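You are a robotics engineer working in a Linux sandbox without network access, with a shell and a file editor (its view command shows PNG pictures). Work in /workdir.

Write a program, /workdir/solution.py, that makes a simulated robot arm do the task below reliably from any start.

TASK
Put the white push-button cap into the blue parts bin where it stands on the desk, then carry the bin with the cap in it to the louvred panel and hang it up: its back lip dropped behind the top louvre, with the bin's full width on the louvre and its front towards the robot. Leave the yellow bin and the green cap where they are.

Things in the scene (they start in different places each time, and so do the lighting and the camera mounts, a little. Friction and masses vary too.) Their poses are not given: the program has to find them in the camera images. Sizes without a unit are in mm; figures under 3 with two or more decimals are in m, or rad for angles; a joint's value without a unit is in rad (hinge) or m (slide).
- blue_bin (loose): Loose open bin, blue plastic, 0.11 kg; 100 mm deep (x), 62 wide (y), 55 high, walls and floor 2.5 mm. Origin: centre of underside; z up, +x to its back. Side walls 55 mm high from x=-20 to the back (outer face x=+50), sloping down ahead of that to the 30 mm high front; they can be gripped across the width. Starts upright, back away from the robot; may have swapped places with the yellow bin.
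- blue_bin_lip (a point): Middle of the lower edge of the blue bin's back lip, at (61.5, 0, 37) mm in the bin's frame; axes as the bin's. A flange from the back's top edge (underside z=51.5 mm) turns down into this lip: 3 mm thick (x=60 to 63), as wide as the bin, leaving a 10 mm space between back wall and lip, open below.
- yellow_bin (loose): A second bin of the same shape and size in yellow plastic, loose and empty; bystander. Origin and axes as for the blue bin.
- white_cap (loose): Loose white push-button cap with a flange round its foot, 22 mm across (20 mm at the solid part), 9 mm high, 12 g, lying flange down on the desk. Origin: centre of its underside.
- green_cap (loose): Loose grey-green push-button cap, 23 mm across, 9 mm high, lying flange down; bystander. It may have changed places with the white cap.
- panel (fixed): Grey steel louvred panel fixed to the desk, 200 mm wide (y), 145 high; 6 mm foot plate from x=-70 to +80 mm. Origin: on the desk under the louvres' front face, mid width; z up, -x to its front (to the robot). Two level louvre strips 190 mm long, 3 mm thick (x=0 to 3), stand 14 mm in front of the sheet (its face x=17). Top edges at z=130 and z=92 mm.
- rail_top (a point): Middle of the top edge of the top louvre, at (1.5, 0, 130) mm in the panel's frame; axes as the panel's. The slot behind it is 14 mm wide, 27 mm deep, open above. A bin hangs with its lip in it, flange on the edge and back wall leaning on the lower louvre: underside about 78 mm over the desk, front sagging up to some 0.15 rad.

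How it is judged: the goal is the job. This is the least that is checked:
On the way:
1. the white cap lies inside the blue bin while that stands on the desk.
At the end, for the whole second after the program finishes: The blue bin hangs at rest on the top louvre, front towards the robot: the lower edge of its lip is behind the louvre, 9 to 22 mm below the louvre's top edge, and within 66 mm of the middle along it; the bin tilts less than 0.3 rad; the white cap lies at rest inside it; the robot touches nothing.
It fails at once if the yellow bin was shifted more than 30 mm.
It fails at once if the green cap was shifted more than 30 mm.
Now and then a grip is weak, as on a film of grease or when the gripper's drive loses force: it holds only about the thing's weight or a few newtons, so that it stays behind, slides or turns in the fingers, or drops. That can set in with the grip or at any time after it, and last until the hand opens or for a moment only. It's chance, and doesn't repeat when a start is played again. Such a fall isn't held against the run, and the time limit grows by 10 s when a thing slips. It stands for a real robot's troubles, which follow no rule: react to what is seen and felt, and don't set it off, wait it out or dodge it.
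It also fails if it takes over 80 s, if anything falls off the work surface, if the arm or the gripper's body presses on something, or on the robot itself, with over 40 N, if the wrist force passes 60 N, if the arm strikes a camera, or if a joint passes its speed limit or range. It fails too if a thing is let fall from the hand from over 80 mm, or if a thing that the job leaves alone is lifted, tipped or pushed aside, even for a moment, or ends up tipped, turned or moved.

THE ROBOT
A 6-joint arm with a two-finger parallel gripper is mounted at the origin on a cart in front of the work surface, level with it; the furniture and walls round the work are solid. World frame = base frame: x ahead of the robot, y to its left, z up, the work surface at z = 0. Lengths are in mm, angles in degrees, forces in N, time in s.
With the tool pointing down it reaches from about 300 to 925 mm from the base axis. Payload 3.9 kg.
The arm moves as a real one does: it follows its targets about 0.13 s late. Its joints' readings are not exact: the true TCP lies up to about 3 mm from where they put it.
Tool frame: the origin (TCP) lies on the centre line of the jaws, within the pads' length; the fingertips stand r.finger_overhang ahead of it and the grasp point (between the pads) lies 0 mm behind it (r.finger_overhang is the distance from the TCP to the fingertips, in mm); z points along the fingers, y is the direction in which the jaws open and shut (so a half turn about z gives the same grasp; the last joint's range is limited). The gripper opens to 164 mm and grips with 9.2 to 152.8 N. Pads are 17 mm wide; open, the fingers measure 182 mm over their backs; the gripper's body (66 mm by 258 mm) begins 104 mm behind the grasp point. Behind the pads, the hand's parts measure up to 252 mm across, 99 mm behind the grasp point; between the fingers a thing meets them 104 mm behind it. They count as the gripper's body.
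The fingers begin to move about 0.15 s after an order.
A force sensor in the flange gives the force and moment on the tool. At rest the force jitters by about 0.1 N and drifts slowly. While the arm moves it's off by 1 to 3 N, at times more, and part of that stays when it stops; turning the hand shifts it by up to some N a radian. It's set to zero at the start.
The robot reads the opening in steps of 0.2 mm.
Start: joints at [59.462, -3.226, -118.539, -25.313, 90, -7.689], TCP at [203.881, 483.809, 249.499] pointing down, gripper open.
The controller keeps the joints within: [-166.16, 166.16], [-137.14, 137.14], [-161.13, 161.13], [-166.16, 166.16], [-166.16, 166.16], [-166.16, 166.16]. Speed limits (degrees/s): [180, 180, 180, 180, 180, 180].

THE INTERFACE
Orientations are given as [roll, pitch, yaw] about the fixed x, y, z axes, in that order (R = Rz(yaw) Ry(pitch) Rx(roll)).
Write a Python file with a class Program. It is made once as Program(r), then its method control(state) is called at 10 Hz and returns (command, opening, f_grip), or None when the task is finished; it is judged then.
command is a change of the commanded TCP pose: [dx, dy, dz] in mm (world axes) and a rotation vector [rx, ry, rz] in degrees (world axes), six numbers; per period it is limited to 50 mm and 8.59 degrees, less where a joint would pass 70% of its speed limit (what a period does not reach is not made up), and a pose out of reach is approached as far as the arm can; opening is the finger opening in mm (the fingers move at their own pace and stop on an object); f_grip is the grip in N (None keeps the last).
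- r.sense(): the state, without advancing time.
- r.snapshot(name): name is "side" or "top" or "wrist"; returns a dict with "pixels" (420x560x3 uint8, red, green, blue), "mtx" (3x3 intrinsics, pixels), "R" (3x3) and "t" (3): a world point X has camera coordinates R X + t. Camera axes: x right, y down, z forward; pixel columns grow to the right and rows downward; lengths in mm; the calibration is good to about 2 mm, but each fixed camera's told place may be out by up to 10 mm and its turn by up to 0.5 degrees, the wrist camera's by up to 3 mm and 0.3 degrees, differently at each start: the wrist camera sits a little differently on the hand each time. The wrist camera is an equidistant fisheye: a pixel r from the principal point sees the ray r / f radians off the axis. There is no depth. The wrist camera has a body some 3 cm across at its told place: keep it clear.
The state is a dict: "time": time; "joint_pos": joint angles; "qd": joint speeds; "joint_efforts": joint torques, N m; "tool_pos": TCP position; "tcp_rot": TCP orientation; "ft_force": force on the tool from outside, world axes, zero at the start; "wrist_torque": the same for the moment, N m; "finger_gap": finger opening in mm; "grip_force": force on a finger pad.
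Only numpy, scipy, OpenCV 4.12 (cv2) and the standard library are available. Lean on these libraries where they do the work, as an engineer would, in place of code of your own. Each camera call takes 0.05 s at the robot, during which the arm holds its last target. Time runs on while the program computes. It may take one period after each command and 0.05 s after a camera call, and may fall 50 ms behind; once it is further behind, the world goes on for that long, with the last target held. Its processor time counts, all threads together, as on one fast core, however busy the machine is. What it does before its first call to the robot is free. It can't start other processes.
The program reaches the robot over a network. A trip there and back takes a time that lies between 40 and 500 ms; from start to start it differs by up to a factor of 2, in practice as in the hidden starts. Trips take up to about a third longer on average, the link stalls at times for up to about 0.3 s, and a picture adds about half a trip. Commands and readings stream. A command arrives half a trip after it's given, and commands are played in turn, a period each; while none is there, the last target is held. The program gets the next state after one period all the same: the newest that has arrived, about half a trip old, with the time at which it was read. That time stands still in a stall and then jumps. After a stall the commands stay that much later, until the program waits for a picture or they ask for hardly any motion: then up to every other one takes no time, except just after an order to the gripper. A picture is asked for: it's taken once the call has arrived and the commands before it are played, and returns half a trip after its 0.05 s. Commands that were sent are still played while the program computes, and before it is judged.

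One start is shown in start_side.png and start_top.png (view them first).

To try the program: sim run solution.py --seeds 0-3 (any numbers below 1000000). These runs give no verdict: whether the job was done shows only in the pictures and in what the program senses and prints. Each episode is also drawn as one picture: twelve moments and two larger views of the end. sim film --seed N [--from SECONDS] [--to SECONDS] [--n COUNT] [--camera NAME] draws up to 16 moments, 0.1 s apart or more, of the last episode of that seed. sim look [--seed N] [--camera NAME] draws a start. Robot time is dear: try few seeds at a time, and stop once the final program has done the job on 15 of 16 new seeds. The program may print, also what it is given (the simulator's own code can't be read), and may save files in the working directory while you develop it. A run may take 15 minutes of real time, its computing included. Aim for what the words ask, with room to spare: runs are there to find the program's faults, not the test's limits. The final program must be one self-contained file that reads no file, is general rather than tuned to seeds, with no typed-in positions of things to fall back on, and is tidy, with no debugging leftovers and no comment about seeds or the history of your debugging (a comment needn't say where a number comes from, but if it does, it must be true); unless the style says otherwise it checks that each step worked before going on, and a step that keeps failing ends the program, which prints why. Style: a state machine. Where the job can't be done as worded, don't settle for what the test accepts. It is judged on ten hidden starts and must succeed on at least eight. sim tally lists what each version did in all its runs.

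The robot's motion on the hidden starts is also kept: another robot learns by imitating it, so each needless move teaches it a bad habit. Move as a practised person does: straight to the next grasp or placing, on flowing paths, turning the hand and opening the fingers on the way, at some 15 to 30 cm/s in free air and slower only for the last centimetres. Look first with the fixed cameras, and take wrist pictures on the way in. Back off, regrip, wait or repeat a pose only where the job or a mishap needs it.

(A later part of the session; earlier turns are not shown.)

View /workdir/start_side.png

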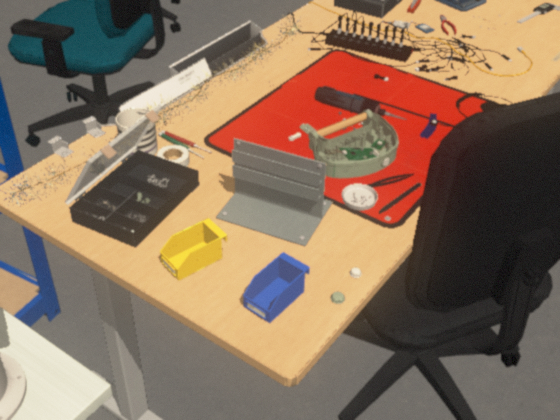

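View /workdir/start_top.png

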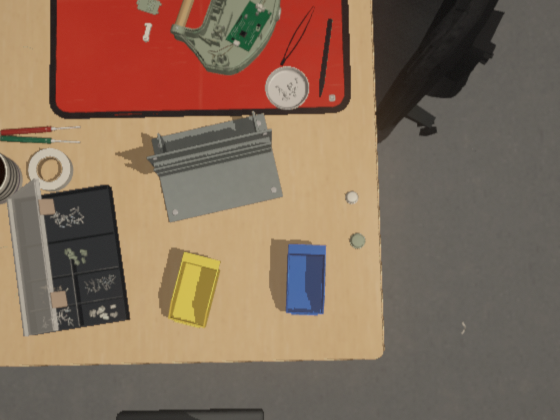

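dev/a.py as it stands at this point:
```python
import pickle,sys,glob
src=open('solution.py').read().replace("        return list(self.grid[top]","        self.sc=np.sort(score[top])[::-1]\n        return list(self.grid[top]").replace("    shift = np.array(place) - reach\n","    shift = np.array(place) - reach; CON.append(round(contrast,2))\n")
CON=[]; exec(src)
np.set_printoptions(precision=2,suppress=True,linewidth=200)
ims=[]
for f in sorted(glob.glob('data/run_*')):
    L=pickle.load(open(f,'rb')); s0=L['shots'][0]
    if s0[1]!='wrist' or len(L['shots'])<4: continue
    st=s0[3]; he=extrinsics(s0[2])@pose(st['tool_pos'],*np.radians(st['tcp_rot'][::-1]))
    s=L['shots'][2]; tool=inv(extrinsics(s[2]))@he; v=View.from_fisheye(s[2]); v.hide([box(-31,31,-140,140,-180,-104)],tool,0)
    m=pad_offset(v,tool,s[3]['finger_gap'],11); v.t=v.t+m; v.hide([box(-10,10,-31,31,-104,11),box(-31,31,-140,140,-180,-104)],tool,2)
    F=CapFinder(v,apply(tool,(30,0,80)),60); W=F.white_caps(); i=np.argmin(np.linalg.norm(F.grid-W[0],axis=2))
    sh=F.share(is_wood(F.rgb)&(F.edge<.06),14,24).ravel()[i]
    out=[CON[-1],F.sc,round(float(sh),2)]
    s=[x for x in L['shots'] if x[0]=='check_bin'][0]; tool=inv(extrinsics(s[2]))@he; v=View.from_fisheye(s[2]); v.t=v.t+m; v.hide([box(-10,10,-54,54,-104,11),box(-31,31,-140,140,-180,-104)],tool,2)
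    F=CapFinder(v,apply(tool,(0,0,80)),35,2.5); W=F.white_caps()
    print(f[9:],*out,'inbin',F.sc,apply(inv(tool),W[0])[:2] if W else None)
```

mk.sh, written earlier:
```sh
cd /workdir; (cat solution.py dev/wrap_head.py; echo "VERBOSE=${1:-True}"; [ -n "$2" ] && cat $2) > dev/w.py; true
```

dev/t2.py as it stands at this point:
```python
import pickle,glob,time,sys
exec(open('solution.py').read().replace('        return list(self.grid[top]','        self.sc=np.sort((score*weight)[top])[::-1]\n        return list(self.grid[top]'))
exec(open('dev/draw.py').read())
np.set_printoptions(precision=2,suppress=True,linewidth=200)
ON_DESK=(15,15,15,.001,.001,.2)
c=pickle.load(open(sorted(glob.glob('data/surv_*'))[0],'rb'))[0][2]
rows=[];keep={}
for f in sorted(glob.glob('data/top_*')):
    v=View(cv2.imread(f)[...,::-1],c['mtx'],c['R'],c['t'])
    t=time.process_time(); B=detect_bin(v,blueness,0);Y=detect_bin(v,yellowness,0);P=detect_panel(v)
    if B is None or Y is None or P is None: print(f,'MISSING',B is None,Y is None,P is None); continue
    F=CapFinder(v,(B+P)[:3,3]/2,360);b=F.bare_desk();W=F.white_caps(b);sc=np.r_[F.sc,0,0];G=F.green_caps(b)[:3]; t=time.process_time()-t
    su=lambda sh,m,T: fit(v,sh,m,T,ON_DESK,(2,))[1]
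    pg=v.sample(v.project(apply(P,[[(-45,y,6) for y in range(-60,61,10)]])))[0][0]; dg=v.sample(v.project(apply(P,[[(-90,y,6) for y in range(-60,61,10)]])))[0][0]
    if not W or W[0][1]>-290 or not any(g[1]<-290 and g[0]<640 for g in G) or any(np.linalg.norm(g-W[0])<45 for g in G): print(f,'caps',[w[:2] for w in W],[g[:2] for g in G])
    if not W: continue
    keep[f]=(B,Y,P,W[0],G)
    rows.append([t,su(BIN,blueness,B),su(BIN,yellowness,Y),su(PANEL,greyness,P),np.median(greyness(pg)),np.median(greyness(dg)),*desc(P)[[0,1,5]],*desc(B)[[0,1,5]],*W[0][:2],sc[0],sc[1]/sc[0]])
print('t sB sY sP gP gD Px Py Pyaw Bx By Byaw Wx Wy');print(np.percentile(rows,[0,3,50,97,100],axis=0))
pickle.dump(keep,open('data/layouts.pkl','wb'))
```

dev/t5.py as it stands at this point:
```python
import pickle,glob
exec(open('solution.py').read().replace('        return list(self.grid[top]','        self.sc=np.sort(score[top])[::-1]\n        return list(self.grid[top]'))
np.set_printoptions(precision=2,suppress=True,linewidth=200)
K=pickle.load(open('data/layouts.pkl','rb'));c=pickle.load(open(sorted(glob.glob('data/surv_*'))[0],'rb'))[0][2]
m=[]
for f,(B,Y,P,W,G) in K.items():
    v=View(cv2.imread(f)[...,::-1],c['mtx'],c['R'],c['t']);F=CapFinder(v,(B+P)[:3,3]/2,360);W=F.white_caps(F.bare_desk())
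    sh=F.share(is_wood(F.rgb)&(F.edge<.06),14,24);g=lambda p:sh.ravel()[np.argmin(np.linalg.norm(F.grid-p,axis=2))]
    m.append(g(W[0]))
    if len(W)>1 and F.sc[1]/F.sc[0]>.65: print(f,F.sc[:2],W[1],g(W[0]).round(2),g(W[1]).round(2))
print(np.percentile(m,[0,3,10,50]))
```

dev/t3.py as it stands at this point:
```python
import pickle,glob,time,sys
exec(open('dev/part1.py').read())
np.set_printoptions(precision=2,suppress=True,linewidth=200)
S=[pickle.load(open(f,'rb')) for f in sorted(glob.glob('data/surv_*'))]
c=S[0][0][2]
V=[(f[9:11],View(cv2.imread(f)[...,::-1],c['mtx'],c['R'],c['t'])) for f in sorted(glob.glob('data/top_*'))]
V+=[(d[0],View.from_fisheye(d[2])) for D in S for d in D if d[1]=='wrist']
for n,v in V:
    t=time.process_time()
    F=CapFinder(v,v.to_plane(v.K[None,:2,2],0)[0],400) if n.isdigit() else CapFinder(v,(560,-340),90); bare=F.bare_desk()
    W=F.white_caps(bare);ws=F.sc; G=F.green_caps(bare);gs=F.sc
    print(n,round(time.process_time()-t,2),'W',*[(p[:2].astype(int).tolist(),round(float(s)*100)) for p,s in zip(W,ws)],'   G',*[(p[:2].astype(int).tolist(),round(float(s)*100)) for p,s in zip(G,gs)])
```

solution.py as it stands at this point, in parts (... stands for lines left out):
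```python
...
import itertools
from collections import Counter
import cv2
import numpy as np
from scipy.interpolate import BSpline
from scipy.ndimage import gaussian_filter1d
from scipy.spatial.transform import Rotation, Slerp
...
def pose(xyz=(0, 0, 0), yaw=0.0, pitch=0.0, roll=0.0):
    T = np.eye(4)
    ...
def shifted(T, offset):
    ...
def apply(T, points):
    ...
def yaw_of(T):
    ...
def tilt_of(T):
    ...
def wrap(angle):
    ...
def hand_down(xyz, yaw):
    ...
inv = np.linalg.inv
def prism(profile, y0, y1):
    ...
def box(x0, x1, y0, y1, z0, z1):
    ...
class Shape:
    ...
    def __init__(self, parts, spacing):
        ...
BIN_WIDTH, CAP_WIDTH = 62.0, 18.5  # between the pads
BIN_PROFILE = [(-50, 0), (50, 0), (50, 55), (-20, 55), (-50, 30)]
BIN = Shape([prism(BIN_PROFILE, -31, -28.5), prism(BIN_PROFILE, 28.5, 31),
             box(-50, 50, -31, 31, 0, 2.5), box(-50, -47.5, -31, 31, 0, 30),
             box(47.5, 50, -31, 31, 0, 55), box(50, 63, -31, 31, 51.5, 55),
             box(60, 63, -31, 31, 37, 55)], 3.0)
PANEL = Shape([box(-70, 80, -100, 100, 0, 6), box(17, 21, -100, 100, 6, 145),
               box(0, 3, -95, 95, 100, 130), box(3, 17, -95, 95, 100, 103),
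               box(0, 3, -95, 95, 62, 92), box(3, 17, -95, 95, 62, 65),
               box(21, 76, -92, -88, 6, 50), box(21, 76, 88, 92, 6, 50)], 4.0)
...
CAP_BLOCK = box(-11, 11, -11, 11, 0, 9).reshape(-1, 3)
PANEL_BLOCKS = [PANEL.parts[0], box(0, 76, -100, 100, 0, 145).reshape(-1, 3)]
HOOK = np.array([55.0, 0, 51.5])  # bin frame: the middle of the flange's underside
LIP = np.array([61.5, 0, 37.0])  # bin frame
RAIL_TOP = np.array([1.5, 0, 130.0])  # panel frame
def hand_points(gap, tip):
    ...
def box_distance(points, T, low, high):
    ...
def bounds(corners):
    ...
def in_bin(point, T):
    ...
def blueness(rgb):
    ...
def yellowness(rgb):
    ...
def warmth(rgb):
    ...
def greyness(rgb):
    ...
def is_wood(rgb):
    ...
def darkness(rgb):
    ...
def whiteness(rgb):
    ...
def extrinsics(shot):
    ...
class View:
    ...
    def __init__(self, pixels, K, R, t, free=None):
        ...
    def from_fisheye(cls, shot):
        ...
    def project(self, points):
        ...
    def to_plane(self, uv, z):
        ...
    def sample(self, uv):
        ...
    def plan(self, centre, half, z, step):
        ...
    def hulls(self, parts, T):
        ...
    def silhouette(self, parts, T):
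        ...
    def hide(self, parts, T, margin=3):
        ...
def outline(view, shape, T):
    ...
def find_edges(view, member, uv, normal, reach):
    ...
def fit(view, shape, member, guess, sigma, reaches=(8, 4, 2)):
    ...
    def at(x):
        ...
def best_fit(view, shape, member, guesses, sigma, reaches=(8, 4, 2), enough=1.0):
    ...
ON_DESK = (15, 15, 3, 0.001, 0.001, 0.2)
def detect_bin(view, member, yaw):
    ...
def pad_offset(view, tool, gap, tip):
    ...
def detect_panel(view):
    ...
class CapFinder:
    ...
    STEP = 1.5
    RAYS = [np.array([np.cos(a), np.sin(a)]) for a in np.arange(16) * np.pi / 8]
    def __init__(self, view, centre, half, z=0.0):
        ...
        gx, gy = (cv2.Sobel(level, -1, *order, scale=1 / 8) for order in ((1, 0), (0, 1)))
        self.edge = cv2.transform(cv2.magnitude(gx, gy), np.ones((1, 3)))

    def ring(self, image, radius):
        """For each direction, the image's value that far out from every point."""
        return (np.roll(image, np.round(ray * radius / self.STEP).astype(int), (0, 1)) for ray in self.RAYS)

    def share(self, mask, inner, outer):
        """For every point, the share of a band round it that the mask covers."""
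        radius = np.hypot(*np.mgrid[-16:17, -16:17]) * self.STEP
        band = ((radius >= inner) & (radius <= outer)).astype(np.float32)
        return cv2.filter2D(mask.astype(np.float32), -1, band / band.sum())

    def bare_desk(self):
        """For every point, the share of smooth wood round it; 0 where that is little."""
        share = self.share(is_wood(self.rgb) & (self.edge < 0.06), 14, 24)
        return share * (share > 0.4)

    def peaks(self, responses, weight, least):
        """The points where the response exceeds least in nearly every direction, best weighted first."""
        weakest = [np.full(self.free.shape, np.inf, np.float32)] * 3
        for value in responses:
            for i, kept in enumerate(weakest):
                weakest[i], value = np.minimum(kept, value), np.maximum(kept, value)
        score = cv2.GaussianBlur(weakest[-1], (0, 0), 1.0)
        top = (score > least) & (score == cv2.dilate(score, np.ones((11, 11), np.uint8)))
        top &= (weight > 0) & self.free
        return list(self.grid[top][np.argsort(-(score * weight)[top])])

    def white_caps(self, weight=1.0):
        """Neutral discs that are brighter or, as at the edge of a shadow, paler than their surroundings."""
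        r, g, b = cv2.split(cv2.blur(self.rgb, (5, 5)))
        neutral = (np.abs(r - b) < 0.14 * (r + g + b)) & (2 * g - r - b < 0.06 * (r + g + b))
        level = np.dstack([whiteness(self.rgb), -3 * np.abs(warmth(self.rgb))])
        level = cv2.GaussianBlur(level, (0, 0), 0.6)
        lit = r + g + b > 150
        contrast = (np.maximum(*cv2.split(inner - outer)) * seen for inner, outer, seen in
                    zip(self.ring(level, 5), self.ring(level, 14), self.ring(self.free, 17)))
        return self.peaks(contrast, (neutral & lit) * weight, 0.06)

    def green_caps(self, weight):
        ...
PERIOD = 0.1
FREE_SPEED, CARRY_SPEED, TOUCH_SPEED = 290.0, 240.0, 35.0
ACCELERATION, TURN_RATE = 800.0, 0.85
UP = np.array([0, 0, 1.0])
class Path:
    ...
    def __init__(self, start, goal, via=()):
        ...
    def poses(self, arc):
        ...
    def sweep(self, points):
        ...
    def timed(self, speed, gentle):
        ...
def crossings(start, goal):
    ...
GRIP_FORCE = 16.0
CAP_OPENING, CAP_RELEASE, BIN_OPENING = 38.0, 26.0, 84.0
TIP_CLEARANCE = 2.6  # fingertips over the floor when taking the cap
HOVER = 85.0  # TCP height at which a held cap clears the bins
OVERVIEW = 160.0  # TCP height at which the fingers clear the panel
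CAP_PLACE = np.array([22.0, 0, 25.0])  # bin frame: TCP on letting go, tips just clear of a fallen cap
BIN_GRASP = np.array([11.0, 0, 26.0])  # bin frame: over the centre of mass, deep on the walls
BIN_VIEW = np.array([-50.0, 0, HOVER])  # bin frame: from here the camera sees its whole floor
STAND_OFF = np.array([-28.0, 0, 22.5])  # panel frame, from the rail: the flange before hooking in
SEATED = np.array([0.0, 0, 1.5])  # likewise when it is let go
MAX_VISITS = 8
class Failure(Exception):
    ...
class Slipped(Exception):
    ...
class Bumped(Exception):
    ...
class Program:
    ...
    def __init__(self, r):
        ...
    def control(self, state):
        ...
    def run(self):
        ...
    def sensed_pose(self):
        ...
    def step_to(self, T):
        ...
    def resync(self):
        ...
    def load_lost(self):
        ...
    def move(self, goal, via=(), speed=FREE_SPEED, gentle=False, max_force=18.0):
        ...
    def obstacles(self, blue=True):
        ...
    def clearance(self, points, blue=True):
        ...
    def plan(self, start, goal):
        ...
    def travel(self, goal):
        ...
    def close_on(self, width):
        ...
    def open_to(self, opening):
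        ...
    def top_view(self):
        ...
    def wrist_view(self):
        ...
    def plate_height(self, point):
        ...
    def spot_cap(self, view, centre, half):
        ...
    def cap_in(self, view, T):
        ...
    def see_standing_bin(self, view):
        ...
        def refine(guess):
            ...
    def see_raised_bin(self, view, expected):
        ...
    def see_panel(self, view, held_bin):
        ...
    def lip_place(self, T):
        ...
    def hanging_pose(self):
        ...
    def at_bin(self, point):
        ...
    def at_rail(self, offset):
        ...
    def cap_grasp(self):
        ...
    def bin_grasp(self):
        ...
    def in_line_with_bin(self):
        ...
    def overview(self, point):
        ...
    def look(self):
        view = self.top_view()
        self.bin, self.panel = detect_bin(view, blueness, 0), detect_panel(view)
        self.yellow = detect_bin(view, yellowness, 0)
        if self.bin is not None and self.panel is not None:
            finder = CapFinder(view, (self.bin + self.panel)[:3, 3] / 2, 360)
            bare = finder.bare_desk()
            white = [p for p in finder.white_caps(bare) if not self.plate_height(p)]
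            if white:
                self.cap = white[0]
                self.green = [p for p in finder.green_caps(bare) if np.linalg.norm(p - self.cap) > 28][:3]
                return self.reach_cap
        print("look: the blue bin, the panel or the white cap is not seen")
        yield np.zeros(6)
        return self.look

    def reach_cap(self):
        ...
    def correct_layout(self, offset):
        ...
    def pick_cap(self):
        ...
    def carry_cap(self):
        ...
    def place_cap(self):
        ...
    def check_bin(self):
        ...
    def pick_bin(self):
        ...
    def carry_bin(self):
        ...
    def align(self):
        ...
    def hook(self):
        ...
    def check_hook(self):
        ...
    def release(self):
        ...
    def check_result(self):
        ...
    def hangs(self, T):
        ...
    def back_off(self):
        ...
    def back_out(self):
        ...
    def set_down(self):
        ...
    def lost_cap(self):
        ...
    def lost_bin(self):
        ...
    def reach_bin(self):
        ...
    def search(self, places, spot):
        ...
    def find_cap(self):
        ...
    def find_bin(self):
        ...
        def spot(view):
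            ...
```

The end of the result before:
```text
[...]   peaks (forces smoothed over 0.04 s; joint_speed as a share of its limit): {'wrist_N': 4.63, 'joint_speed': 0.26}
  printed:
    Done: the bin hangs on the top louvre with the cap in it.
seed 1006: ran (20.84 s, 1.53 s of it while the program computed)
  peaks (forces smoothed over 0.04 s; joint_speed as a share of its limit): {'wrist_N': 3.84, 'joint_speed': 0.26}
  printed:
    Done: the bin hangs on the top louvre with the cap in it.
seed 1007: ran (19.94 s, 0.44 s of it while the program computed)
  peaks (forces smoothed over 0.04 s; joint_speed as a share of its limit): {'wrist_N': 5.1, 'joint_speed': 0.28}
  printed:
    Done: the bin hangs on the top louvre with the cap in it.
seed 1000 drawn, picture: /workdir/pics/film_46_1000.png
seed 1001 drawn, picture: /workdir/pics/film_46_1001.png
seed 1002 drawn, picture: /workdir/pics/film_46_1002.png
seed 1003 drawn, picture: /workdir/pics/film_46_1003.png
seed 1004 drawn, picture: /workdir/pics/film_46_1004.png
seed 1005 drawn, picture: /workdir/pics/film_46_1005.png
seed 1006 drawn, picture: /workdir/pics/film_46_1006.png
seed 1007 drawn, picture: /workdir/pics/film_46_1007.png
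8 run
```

```bash
cd /workdir; sim run solution.py --seeds 1008-1015 | grep -v drawn; python3 - <<'E'
import cv2,glob,numpy as np
I=[]
for s in range(1000,1016):
    im=cv2.imread(sorted(glob.glob(f'pics/film_*_{s}.png'))[-1])
    a=cv2.resize(im[30+450:225+450,960:1160],(230,225)); b=im[740:965,170:430]
    t=np.hstack([a,b]); cv2.putText(t,str(s),(3,20),0,.7,(0,0,255),2); I.append(t)
cv2.imwrite('dev/m.png',np.vstack([np.hstack(I[k:k+4]) for k in range(0,16,4)]))
E
```

View /workdir/dev/m.png

```text
seed 1008: ran (19.38 s, 1.42 s of it while the program computed)
  peaks (forces smoothed over 0.04 s; joint_speed as a share of its limit): {'wrist_N': 3.83, 'joint_speed': 0.25}
  printed:
    Done: the bin hangs on the top louvre with the cap in it.
seed 1009: ran (19.96 s, 1.91 s of it while the program computed)
  peaks (forces smoothed over 0.04 s; joint_speed as a share of its limit): {'wrist_N': 4.79, 'joint_speed': 0.28}
  printed:
    Done: the bin hangs on the top louvre with the cap in it.
seed 1010: ran (20.14 s, 1.57 s of it while the program computed)
  peaks (forces smoothed over 0.04 s; joint_speed as a share of its limit): {'wrist_N': 4.58, 'joint_speed': 0.28}
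  printed:
    Done: the bin hangs on the top louvre with the cap in it.
seed 1011: stopped at 6.81 s: the force at the wrist passed 60 N (6.81 s, 0.23 s of it while the program computed)
  peaks (forces smoothed over 0.04 s; joint_speed as a share of its limit): {'wrist_N': 60.75, 'joint_speed': 0.16}
  printed:
    pick_cap: the fingers did not close on the cap
seed 1012: ran (19.25 s, 0.47 s of it while the program computed)
  peaks (forces smoothed over 0.04 s; joint_speed as a share of its limit): {'wrist_N': 4.62, 'joint_speed': 0.27}
  printed:
    Done: the bin hangs on the top louvre with the cap in it.
seed 1013: ran (18.43 s, 0.13 s of it while the program computed)
  peaks (forces smoothed over 0.04 s; joint_speed as a share of its limit): {'wrist_N': 4.52, 'joint_speed': 0.24}
  printed:
    Done: the bin hangs on the top louvre with the cap in it.
seed 1014: ran (20.27 s, 0.88 s of it while the program computed)
  peaks (forces smoothed over 0.04 s; joint_speed as a share of its limit): {'wrist_N': 4.73, 'joint_speed': 0.27}
  printed:
    Done: the bin hangs on the top louvre with the cap in it.
seed 1015: ran (18.5 s, 0.47 s of it while the program computed)
  peaks (forces smoothed over 0.04 s; joint_speed as a share of its limit): {'wrist_N': 3.68, 'joint_speed': 0.25}
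  printed:
    Done: the bin hangs on the top louvre with the cap in it.
8 run
```

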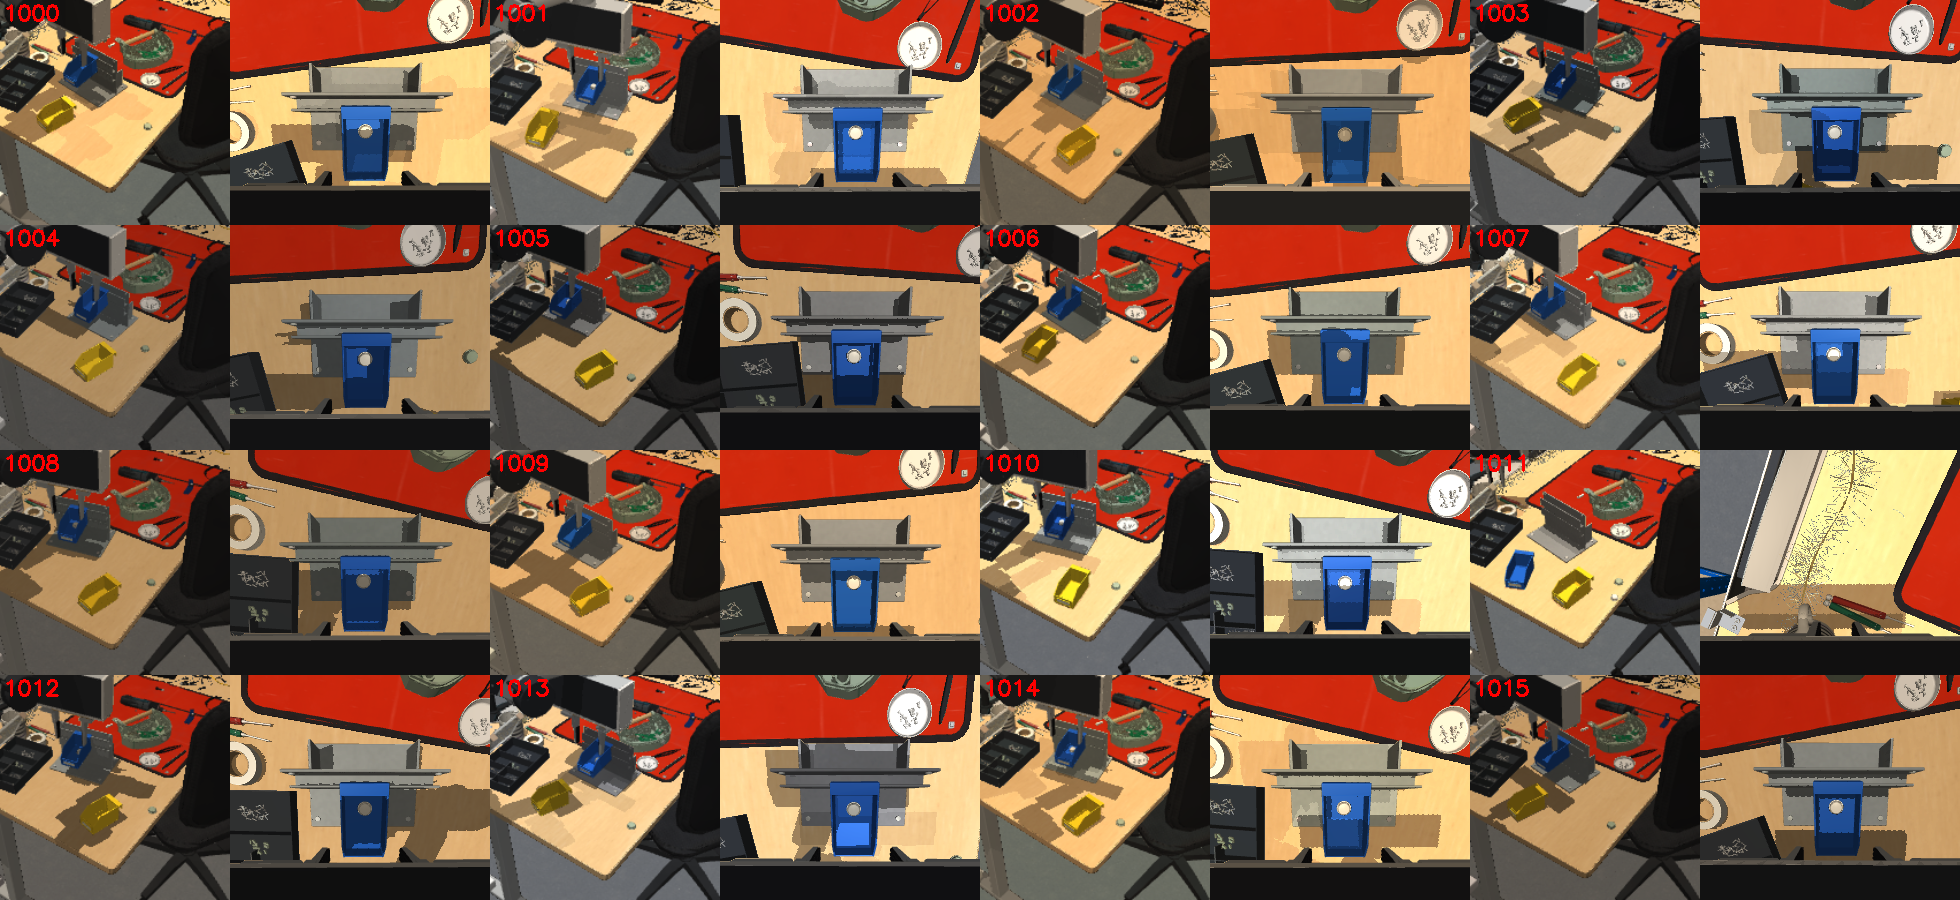

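```bash
cd /workdir; cat > dev/i.py <<'E'

class Program(Program):
    def reach_cap(s):
        print(s.cap,s.green); yield np.zeros(6); return None
E
sh dev/mk.sh False dev/i.py; sim run dev/w.py --seeds 1011-1011 | tee dev/o.txt; cat > dev/a.py <<'E'
import pickle,sys
exec(open('solution.py').read().replace('        return list(self.grid[top]','        self.sc=score[top][np.argsort(-(score*weight)[top])]\n        return list(self.grid[top]')); exec(open('dev/draw.py').read())
np.set_printoptions(precision=2,suppress=True,linewidth=200)
L=pickle.load(open(sys.argv[1],'rb'))
c=[s for s in L['shots'] if s[1]=='top'][0][2]
v=View(c['pixels'],c['mtx'],c['R'],c['t'])
B=detect_bin(v,blueness,0);Y=detect_bin(v,yellowness,0);P=detect_panel(v)
F=CapFinder(v,(B+P)[:3,3]/2,360);b=F.bare_desk()
W=F.white_caps(b);print(desc(B),desc(Y),desc(P),W,F.sc,F.green_caps(b))
im=draw(v,[(BIN,B),(BIN,Y),(PANEL,P)],2)
for p in W: cv2.circle(im,tuple((v.project(p)*2).astype(int).tolist()),20,(0,0,255))
cv2.imwrite('dev/m.png',im)
E
python3 dev/a.py $(grep -o '/workdir/data/run_[0-9]*.pkl' dev/o.txt)
```

View /workdir/dev/m.png

```text
seed 1011: ran (2.46 s, 0.18 s of it while the program computed)
  peaks (forces smoothed over 0.04 s; joint_speed as a share of its limit): {'wrist_N': 0.03, 'joint_speed': 0.0}
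  printed:
    /workdir/data/run_828397289.pkl
    look@0.3 reach_cap@0.3 [740.21 267.65   0.  ] [array([ 599.21, -353.35,    0.  ]), array([822.71, 278.15,   0.  ]), array([900.71, 278.15,   0.  ])]
seed 1011 drawn, picture: /workdir/pics/film_55_1011.png
1 run
[447.33 -82.31  -0.63   0.02   0.01  22.16] [ 473.23 -259.94    1.21   -0.02    0.01  -10.76] [667.1  -81.38  -0.45   0.    -0.01 -10.71] [array([740.21, 267.65,   0.  ]), array([ 534.71, -374.35,    0.  ]), array([405.71, 212.15,   0.  ]), array([ 717.71, -183.85,    0.  ]), array([627.71,  18.65,   0.  ])] [0.18 0.14 0.11 0.12 0.11] [array([738.71, 252.65,   0.  ]), array([ 599.21, -353.35,    0.  ]), array([822.71, 278.15,   0.  ]), array([900.71, 278.15,   0.  ]), array([759.71, 131.15,   0.  ])]
```

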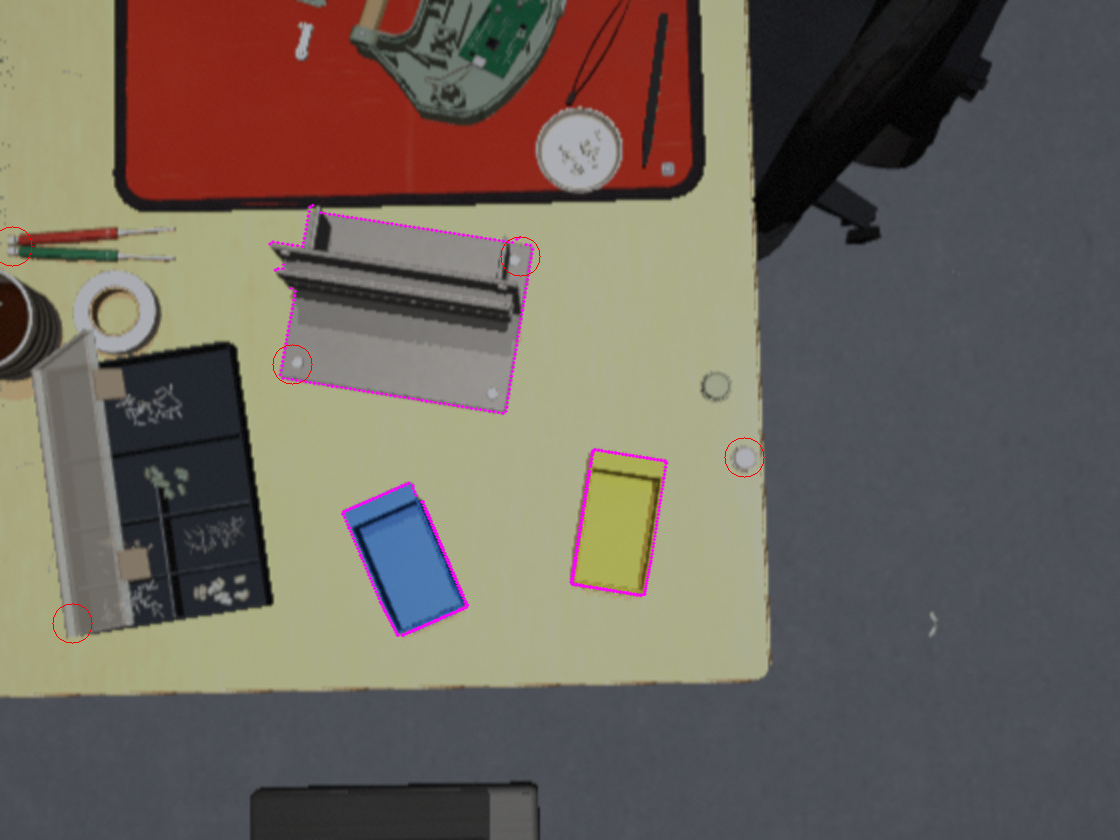

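```bash
cd /workdir; for s in 1011 $(seq 170 269); do sim look --seed $s --camera top | awk -v s=$s '{print "mv "$2" data/top_"s".png"}' | sh; done
cat > dev/t5.py <<'E'
import pickle,glob
exec(open('solution.py').read().replace('        return list(self.grid[top]','        self.sc=score[top][np.argsort(-(score*weight)[top])]\n        return list(self.grid[top]'))
np.set_printoptions(precision=3,suppress=True,linewidth=200)
c=pickle.load(open(sorted(glob.glob('data/surv_*'))[0],'rb'))[0][2]
pos=[];neg=[]
for f in glob.glob('data/top_*'):
    v=View(cv2.imread(f)[...,::-1],c['mtx'],c['R'],c['t']);F=CapFinder(v,(600,-80),400);b=F.bare_desk();W=F.white_caps(b)
    inner=F.share(F.edge,0,4.5)
    rim=np.sort(np.stack(list(F.ring(cv2.dilate(F.edge,np.ones((3,3),np.uint8)),9))),0)[1]
    got=False
    for p,s in zip(W,F.sc):
        i=np.unravel_index(np.argmin(np.linalg.norm(F.grid-p,axis=2)),b.shape)
        row=[s,b[i],cv2.erode(inner,np.ones((3,3)))[i],cv2.dilate(rim,np.ones((3,3)))[i],*p[:2]]
        t=not got and p[1]<-295 and 430<p[0]<620; got|=t
        (pos if t else neg).append(row)
    if not got: print('none',f)
pos,neg=np.array(pos),np.array(neg);pickle.dump((pos,neg),open('data/pn.pkl','wb'))
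print(len(pos),len(neg));print(np.percentile(pos,[0,2,50,98,100],axis=0));print(np.percentile(neg,[0,2,50,98,100],axis=0))
for name,g in (('s*b',lambda a:a[:,0]*a[:,1]),('s*b*rim/(in+.03)',lambda a:a[:,0]*a[:,1]*np.minimum(a[:,3],.12)/(a[:,2]+.03)),('s*b*rim/(rim+3in)',lambda a:a[:,0]*a[:,1]*a[:,3]/(a[:,3]+3*a[:,2])),('s*b/(in+.03)',lambda a:a[:,0]*a[:,1]/(a[:,2]+.03))):
    print(name,np.sort(g(pos))[:4],np.sort(g(neg))[-5:]);print(neg[np.argsort(g(neg))[-3:]])
E
OMP_NUM_THREADS=1 python3 dev/t5.py
```

```text
262 703
[[   0.127    0.506    0.003    0.1    453.5   -385.5  ]
 [   0.149    0.622    0.005    0.127  458.33  -381.   ]
 [   0.234    0.975    0.015    0.181  522.5   -347.25 ]
 [   0.277    1.       0.037    0.228  585.5   -315.33 ]
 [   0.28     1.       0.04     0.261  591.5   -310.5  ]]
[[   0.06     0.402    0.004    0.041  305.    -391.5  ]
 [   0.061    0.404    0.006    0.061  347.    -371.94 ]
 [   0.092    0.498    0.095    0.128  563.      -6.   ]
 [   0.162    0.829    0.346    0.306  880.94   228.   ]
 [   0.21     0.844    0.646    0.589  888.5    232.5  ]]
s*b [0.079 0.084 0.086 0.111] [0.091 0.091 0.091 0.091 0.095]
[[   0.21     0.435    0.035    0.177  545.      -1.5  ]
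 [   0.112    0.813    0.009    0.178  543.5   -316.5  ]
 [   0.118    0.806    0.006    0.195  546.5   -313.5  ]]
s*b*rim/(in+.03) [0.25  0.273 0.274 0.294] [0.281 0.285 0.287 0.292 0.315]
[[   0.11     0.802    0.007    0.203  479.    -321.   ]
 [   0.107    0.812    0.006    0.185  503.    -357.   ]
 [   0.118    0.806    0.006    0.195  546.5   -313.5  ]]
s*b*rim/(rim+3in) [0.072 0.073 0.076 0.087] [0.078 0.079 0.079 0.08  0.087]
[[   0.112    0.813    0.009    0.178  543.5   -316.5  ]
 [   0.11     0.802    0.007    0.203  479.    -321.   ]
 [   0.118    0.806    0.006    0.195  546.5   -313.5  ]]
s*b/(in+.03) [2.272 2.285 2.449 2.457] [2.344 2.377 2.395 2.435 2.627]
[[   0.11     0.802    0.007    0.203  479.    -321.   ]
 [   0.107    0.812    0.006    0.185  503.    -357.   ]
 [   0.118    0.806    0.006    0.195  546.5   -313.5  ]]
```

```bash
cd /workdir; python3 - <<'E'
s=open('solution.py').read()
def rep(a,b,n=1):
    global s
    assert s.count(a)>=1,a
    s=s.replace(a,b)
rep('''    def bare_desk(self):
        """For every point, the share of smooth wood round it; 0 where that is little."""
        share = self.share(is_wood(self.rgb) & (self.edge < 0.06), 14, 24)
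        return share * (share > 0.4)''','''    def plain_on_desk(self):
        """A weight for every point: high if it is plain with bare desk round it, 0 without that desk."""
        desk = self.share(is_wood(self.rgb) & (self.edge < 0.06), 14, 24)
        pattern = cv2.erode(self.share(self.edge, 0, 4.5), np.ones((3, 3), np.uint8))
        return desk * (desk > 0.4) / (1 + (pattern / 0.05) ** 2)''')
rep('''    def share(self, mask, inner, outer):
        """For every point, the share of a band round it that the mask covers."""''','''    def band_mean(self, image, inner, outer):
        """For every point, the image's mean between two radii round it."""''')
rep("cv2.filter2D(mask.astype(np.float32), -1, band","cv2.filter2D(image.astype(np.float32), -1, band")
rep("self.share(","self.band_mean(")
rep("bare_desk()","plain_on_desk()")
rep("bare = finder","weight = finder");rep("_caps(bare)","_caps(weight)")
open('solution.py','w').write(s)
E
cat > dev/t5.py <<'E'
import pickle,glob
exec(open('solution.py').read().replace('        return list(self.grid[top]','        self.sc=np.sort((score*weight)[top])[::-1]\n        return list(self.grid[top]'))
np.set_printoptions(precision=2,suppress=True,linewidth=200)
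ON_DESK=(15,15,15,.001,.001,.2)
c=pickle.load(open(sorted(glob.glob('data/surv_*'))[0],'rb'))[0][2]
R=[]
for f in glob.glob('data/top_*'):
    v=View(cv2.imread(f)[...,::-1],c['mtx'],c['R'],c['t'])
    B=detect_bin(v,blueness,0);Y=detect_bin(v,yellowness,0);P=detect_panel(v)
    if B is None or Y is None or P is None or not(580<P[0,3]<690 and -180<P[1,3]<10) or max(B[0,3],Y[0,3])>470: print(f,'BAD',B is None,Y is None,P is None)
    F=CapFinder(v,(600,-80),400);b=F.plain_on_desk();W=F.white_caps(b);sc=np.r_[F.sc,0]
    if not(W[0][1]<-295 and 430<W[0][0]<620): print('wrong',f)
    R.append(sc[1]/sc[0])
    if R[-1]>.55: print(f,R[-1].round(2),W[:2])
    if not any(g[1]<-295 and g[0]<630 for g in [p for p in F.green_caps(b) if np.linalg.norm(p-W[0])>28][:3]): print('nogreen',f)
print(len(R),np.percentile(R,[50,97,100]))
E
OMP_NUM_THREADS=1 OPENBLAS_NUM_THREADS=1 python3 dev/t5.py
```

```text
data/top_78.png 0.68 [array([ 537.5, -348. ,    0. ]), array([ 479., -339.,    0.])]
data/top_23.png 0.55 [array([ 489.5, -334.5,    0. ]), array([657.5, 154.5,   0. ])]
data/top_20.png 0.61 [array([ 479. , -355.5,    0. ]), array([ 555.5, -342. ,    0. ])]
data/top_258.png 0.59 [array([ 477.5, -361.5,    0. ]), array([ 567.5, -360. ,    0. ])]
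data/top_33.png 0.67 [array([ 459.5, -384. ,    0. ]), array([ 530. , -364.5,    0. ])]
data/top_69.png 0.55 [array([ 486.5, -357. ,    0. ]), array([ 563., -330.,    0.])]
data/top_154.png 0.7 [array([ 474.5, -360. ,    0. ]), array([ 545., -327.,    0.])]
data/top_82.png 0.59 [array([ 476. , -355.5,    0. ]), array([ 558.5, -334.5,    0. ])]
data/top_95.png 0.71 [array([ 500. , -352.5,    0. ]), array([ 566. , -334.5,    0. ])]
262 [0.18 0.55 0.71]
```

```bash
cd /workdir; python3 - <<'E'
s=open('solution.py').read()
def rep(a,b,n=1):
    global s
    assert s.count(a)>=1,a
    s=s.replace(a,b)
rep('''        neutral = (np.abs(r - b) < 0.14 * (r + g + b)) & (2 * g - r - b < 0.06 * (r + g + b))
''','''        total = r + g + b + 1
        neutral = (total > 150) & (np.abs(r - b) < 0.14 * total)
        not_green = np.clip((0.062 - (2 * g - r - b) / total) / 0.025, 0, 1)
''')
rep("        lit = r + g + b > 150\n","")
rep("(neutral & lit) * weight","neutral * not_green * weight")
open('solution.py','w').write(s)
E
OMP_NUM_THREADS=1 OPENBLAS_NUM_THREADS=1 python3 dev/t5.py; sim run solution.py --seeds 1011-1011
```

```text
data/top_23.png 0.55 [array([ 489.5, -334.5,    0. ]), array([657.5, 154.5,   0. ])]
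data/top_258.png 0.58 [array([ 477.5, -361.5,    0. ]), array([683., 153.,   0.])]
262 [0.08 0.3  0.58]
seed 1011: ran (19.84 s, 0.42 s of it while the program computed)
  peaks (forces smoothed over 0.04 s; joint_speed as a share of its limit): {'wrist_N': 3.68, 'joint_speed': 0.28}
  printed:
    Done: the bin hangs on the top louvre with the cap in it.
seed 1011 drawn, picture: /workdir/pics/film_56_1011.png
1 run
```

```bash
cd /workdir; (echo "WHEN='carry_cap';TICK=8"; cat dev/inj_drop.py; cat <<'E'
    def search(s,places,spot):
        n=[0]
        def sp(v):
            n[0]+=1
            return None if n[0]==1 else spot(v)
        return (yield from Base.search(s,places[:1],sp))
E
) > dev/i.py; sh dev/mk.sh False dev/i.py; sim run dev/w.py --seeds 19-19;  sed -i "s/WHEN='carry_cap';TICK=8/WHEN='carry_bin';TICK=4/" dev/i.py;  sh dev/mk.sh False dev/i.py; sim run dev/w.py --seeds 17-17
```

```text
seed 19: ran (31.12 s, 0.6 s of it while the program computed)
  peaks (forces smoothed over 0.04 s; joint_speed as a share of its limit): {'wrist_N': 3.88, 'joint_speed': 0.27}
  printed:
    /workdir/data/run_2008990203.pkl
    look@0.3 reach_cap@0.3 pick_cap@5.2  [yaw 7 bin 7 room 50] carry_cap@6.8 INJECT drop [ 548.27 -253.11   72.62]
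       *** WEAK 7.9 carry_cap gf 0.0 [ 553. -260.   71.]
    carry_cap: lost the grip
    lost_cap@8.6    *** end 8.6 lost_cap gf 0.0 [ 479. -117.   85.]
    find_cap@8.7 reach_cap@16.0 pick_cap@17.4  [yaw 7 bin 7 room 22] carry_cap@19.0 place_cap@21.0 check_bin@23.0 pick_bin@23.5 carry_bin@24.9 align@26.2 P0.81       grip [ 11.    0.1  28.6 180.    1.9   0.2] hook 
    hook@26.6 check_hook@27.5 P0.78       grip [ 11.    0.   28.5 180.    2.1   0.3] hook [1.28 0.65 2.32]
    release@27.9 check_result@29.2 Done: the bin hangs on the top louvre with the cap in it.
seed 19 drawn, picture: /workdir/pics/film_57_19.png
1 run
seed 17: ran (29.8 s, 0.53 s of it while the program computed)
  peaks (forces smoothed over 0.04 s; joint_speed as a share of its limit): {'wrist_N': 3.95, 'joint_speed': 0.3}
  printed:
    /workdir/data/run_2071781640.pkl
    look@0.2 reach_cap@0.2 pick_cap@5.0  [yaw 9 bin 9 room 7] carry_cap@6.8 place_cap@9.2 check_bin@11.2 pick_bin@11.6 carry_bin@13.1 INJECT drop [459.76 -84.67  66.34]
       *** WEAK 13.8 carry_bin gf 0.0 [459. -84.  63.]
    carry_bin: lost the grip
    lost_bin@14.4    *** end 14.4 lost_bin gf 0.0 [ 580. -119.  123.]
    find_bin@14.6 reach_bin@20.9 check_bin@21.7 pick_bin@22.1 carry_bin@23.7 align@25.0 P0.73       grip [  12.1   -0.3   25.6 -180.     0.8    0.2] hook 
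    hook@25.4 check_hook@26.4 P0.71       grip [  12.3   -0.2   25.4 -180.     0.6    0. ] hook [0.87 0.06 2.02]
    release@26.8 check_result@27.9 Done: the bin hangs on the top louvre with the cap in it.
seed 17 drawn, picture: /workdir/pics/film_58_17.png
1 run
```

```bash
cd /workdir; awk 'length>120' solution.py; grep -n -i "seed\|debug" solution.py; sim run solution.py --seeds 2000-2007 | grep -v drawn; sim run solution.py --seeds 2008-2015 | grep -v drawn; python3 - <<'E'
import cv2,glob,numpy as np
I=[]
for s in range(2000,2016):
    im=cv2.imread(sorted(glob.glob(f'pics/film_*_{s}.png'))[-1])
    t=np.hstack([im[50:190,60:230],im[500:640,960:1130]]); t=np.hstack([np.vstack([t[:,:170],t[:,170:]]),im[700:980,150:450]]); cv2.putText(t,str(s),(3,20),0,.7,(0,0,255),2); I.append(t)
cv2.imwrite('dev/m.png',np.vstack([np.hstack(I[k:k+4]) for k in range(0,16,4)]))
E
sim tally | tail -8
```

View /workdir/dev/m.png

```text
seed 2000: ran (18.95 s, 0.72 s of it while the program computed)
  peaks (forces smoothed over 0.04 s; joint_speed as a share of its limit): {'wrist_N': 5.81, 'joint_speed': 0.26}
  printed:
    Done: the bin hangs on the top louvre with the cap in it.
seed 2001: ran (19.37 s, 0.87 s of it while the program computed)
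  peaks (forces smoothed over 0.04 s; joint_speed as a share of its limit): {'wrist_N': 4.74, 'joint_speed': 0.26}
  printed:
    Done: the bin hangs on the top louvre with the cap in it.
seed 2002: ran (22.32 s, 0.61 s of it while the program computed)
  peaks (forces smoothed over 0.04 s; joint_speed as a share of its limit): {'wrist_N': 4.8, 'joint_speed': 0.26}
  printed:
    carry_cap: lost the grip
    Done: the bin hangs on the top louvre with the cap in it.
seed 2003: ran (17.98 s, 0.58 s of it while the program computed)
  peaks (forces smoothed over 0.04 s; joint_speed as a share of its limit): {'wrist_N': 3.77, 'joint_speed': 0.28}
  printed:
    Done: the bin hangs on the top louvre with the cap in it.
seed 2004: ran (19.58 s, 1.36 s of it while the program computed)
  peaks (forces smoothed over 0.04 s; joint_speed as a share of its limit): {'wrist_N': 4.08, 'joint_speed': 0.27}
  printed:
    Done: the bin hangs on the top louvre with the cap in it.
seed 2005: ran (17.79 s, 0.19 s of it while the program computed)
  peaks (forces smoothed over 0.04 s; joint_speed as a share of its limit): {'wrist_N': 2.93, 'joint_speed': 0.27}
  printed:
    Done: the bin hangs on the top louvre with the cap in it.
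seed 2006: ran (18.6 s, 0.16 s of it while the program computed)
  peaks (forces smoothed over 0.04 s; joint_speed as a share of its limit): {'wrist_N': 3.38, 'joint_speed': 0.26}
  printed:
    Done: the bin hangs on the top louvre with the cap in it.
seed 2007: ran (20.52 s, 1.0 s of it while the program computed)
  peaks (forces smoothed over 0.04 s; joint_speed as a share of its limit): {'wrist_N': 5.5, 'joint_speed': 0.28}
  printed:
    Done: the bin hangs on the top louvre with the cap in it.
8 run
seed 2008: ran (18.76 s, 0.57 s of it while the program computed)
  peaks (forces smoothed over 0.04 s; joint_speed as a share of its limit): {'wrist_N': 4.31, 'joint_speed': 0.3}
  printed:
    Done: the bin hangs on the top louvre with the cap in it.
seed 2009: ran (20.05 s, 0.54 s of it while the program computed)
  peaks (forces smoothed over 0.04 s; joint_speed as a share of its limit): {'wrist_N': 4.64, 'joint_speed': 0.26}
  printed:
    Done: the bin hangs on the top louvre with the cap in it.
seed 2010: ran (20.57 s, 1.46 s of it while the program computed)
  peaks (forces smoothed over 0.04 s; joint_speed as a share of its limit): {'wrist_N': 3.72, 'joint_speed': 0.28}
  printed:
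    Done: the bin hangs on the top louvre with the cap in it.
seed 2011: ran (19.81 s, 0.36 s of it while the program computed)
  peaks (forces smoothed over 0.04 s; joint_speed as a share of its limit): {'wrist_N': 4.77, 'joint_speed': 0.27}
  printed:
    Done: the bin hangs on the top louvre with the cap in it.
seed 2012: ran (21.96 s, 0.66 s of it while the program computed)
  peaks (forces smoothed over 0.04 s; joint_speed as a share of its limit): {'wrist_N': 4.0, 'joint_speed': 0.24}
  printed:
    carry_cap: lost the grip
    Done: the bin hangs on the top louvre with the cap in it.
seed 2013: ran (17.79 s, 0.31 s of it while the program computed)
  peaks (forces smoothed over 0.04 s; joint_speed as a share of its limit): {'wrist_N': 3.64, 'joint_speed': 0.26}
  printed:
    Done: the bin hangs on the top louvre with the cap in it.
seed 2014: ran (19.23 s, 0.46 s of it while the program computed)
  peaks (forces smoothed over 0.04 s; joint_speed as a share of its limit): {'wrist_N': 3.74, 'joint_speed': 0.28}
  printed:
    Done: the bin hangs on the top louvre with the cap in it.
seed 2015: ran (19.92 s, 0.81 s of it while the program computed)
  peaks (forces smoothed over 0.04 s; joint_speed as a share of its limit): {'wrist_N': 3.85, 'joint_speed': 0.28}
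  printed:
    Done: the bin hangs on the top louvre with the cap in it.
8 run
version 15, dev/w.py: 2 runs, on seeds 16-17; peak wrist force 4 N, highest fall 20 mm, largest shift of a thing to be left alone 0 mm
version 16, dev/w.py: 1 runs, on seeds 21; peak wrist force 4 N, highest fall 3 mm, largest shift of a thing to be left alone 0 mm
version 17, dev/w.py: 1 runs, on seeds 23; peak wrist force 43 N, highest fall 36 mm, largest shift of a thing to be left alone 0 mm
version 18, solution.py: 16 runs, on seeds 1000-1015; peak wrist force 61 N, highest fall 4 mm, largest shift of a thing to be left alone 0 mm
version 19, dev/w.py: 1 runs, on seeds 1011; peak wrist force 0 N, highest fall 0 mm, largest shift of a thing to be left alone 0 mm
version 20, solution.py as it stands: 17 runs, on seeds 1011,2000-2015; peak wrist force 6 N, highest fall 4 mm, largest shift of a thing to be left alone 0 mm
version 21, dev/w.py: 1 runs, on seeds 19; peak wrist force 4 N, highest fall 33 mm, largest shift of a thing to be left alone 0 mm
version 22, dev/w.py: 1 runs, on seeds 17; peak wrist force 4 N, highest fall 16 mm, largest shift of a thing to be left alone 0 mm
```

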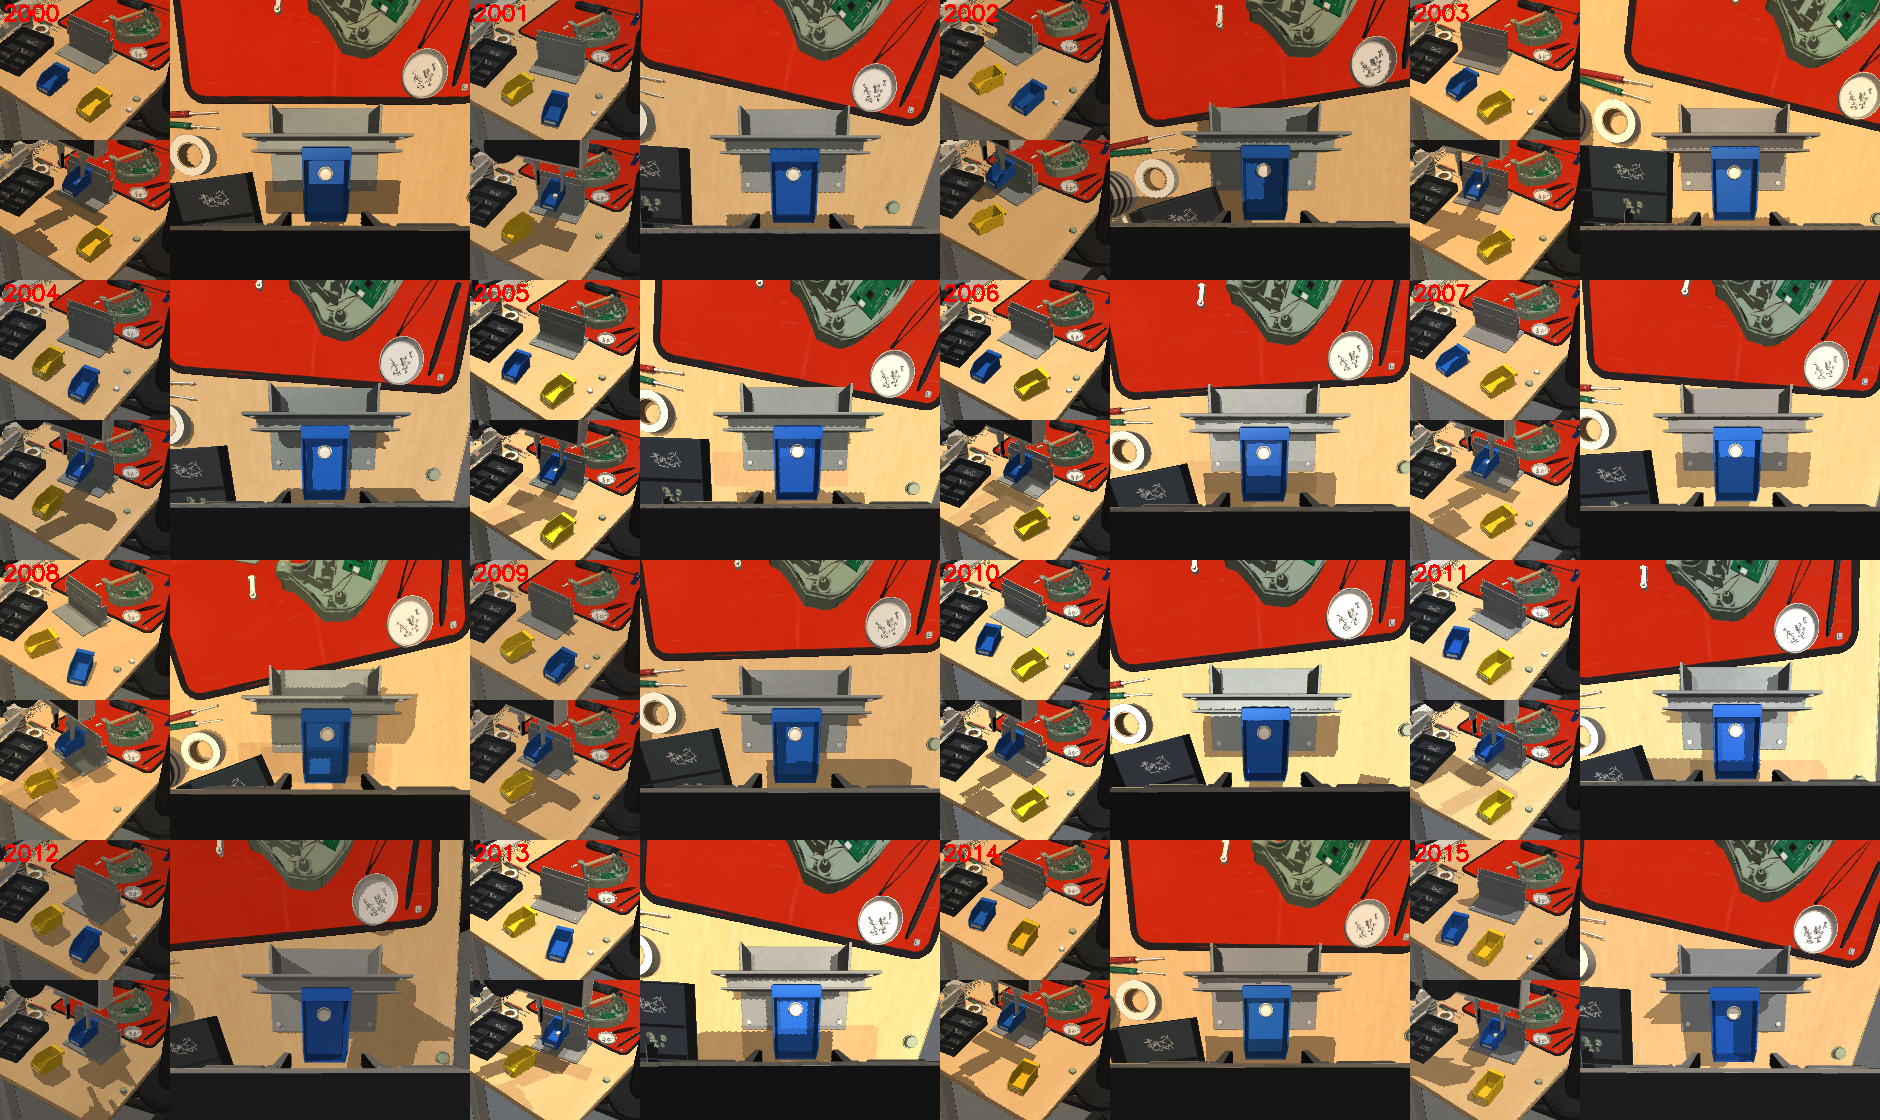

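```bash
cd /workdir; sim tally | head -18; wc -l solution.py
```

```text
versions 1-10: 27 runs
version 11, dev/w.py: 1 runs, on seeds 22; peak wrist force 5 N, highest fall 2 mm, largest shift of a thing to be left alone 0 mm
version 12, dev/w.py: 1 runs, on seeds 29; peak wrist force 6 N, highest fall 3 mm, largest shift of a thing to be left alone 0 mm
version 13, dev/w.py: 2 runs, on seeds 16-17; peak wrist force 60 N, highest fall 21 mm, largest shift of a thing to be left alone 0 mm
version 14, dev/w.py: 3 runs, on seeds 18-20; peak wrist force 4 N, highest fall 35 mm, largest shift of a thing to be left alone 0 mm
version 15, dev/w.py: 2 runs, on seeds 16-17; peak wrist force 4 N, highest fall 20 mm, largest shift of a thing to be left alone 0 mm
version 16, dev/w.py: 1 runs, on seeds 21; peak wrist force 4 N, highest fall 3 mm, largest shift of a thing to be left alone 0 mm
version 17, dev/w.py: 1 runs, on seeds 23; peak wrist force 43 N, highest fall 36 mm, largest shift of a thing to be left alone 0 mm
version 18, solution.py: 16 runs, on seeds 1000-1015; peak wrist force 61 N, highest fall 4 mm, largest shift of a thing to be left alone 0 mm
version 19, dev/w.py: 1 runs, on seeds 1011; peak wrist force 0 N, highest fall 0 mm, largest shift of a thing to be left alone 0 mm
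version 20, solution.py as it stands: 17 runs, on seeds 1011,2000-2015; peak wrist force 6 N, highest fall 4 mm, largest shift of a thing to be left alone 0 mm
version 21, dev/w.py: 1 runs, on seeds 19; peak wrist force 4 N, highest fall 33 mm, largest shift of a thing to be left alone 0 mm
version 22, dev/w.py: 1 runs, on seeds 17; peak wrist force 4 N, highest fall 16 mm, largest shift of a thing to be left alone 0 mm
1052 solution.py
```

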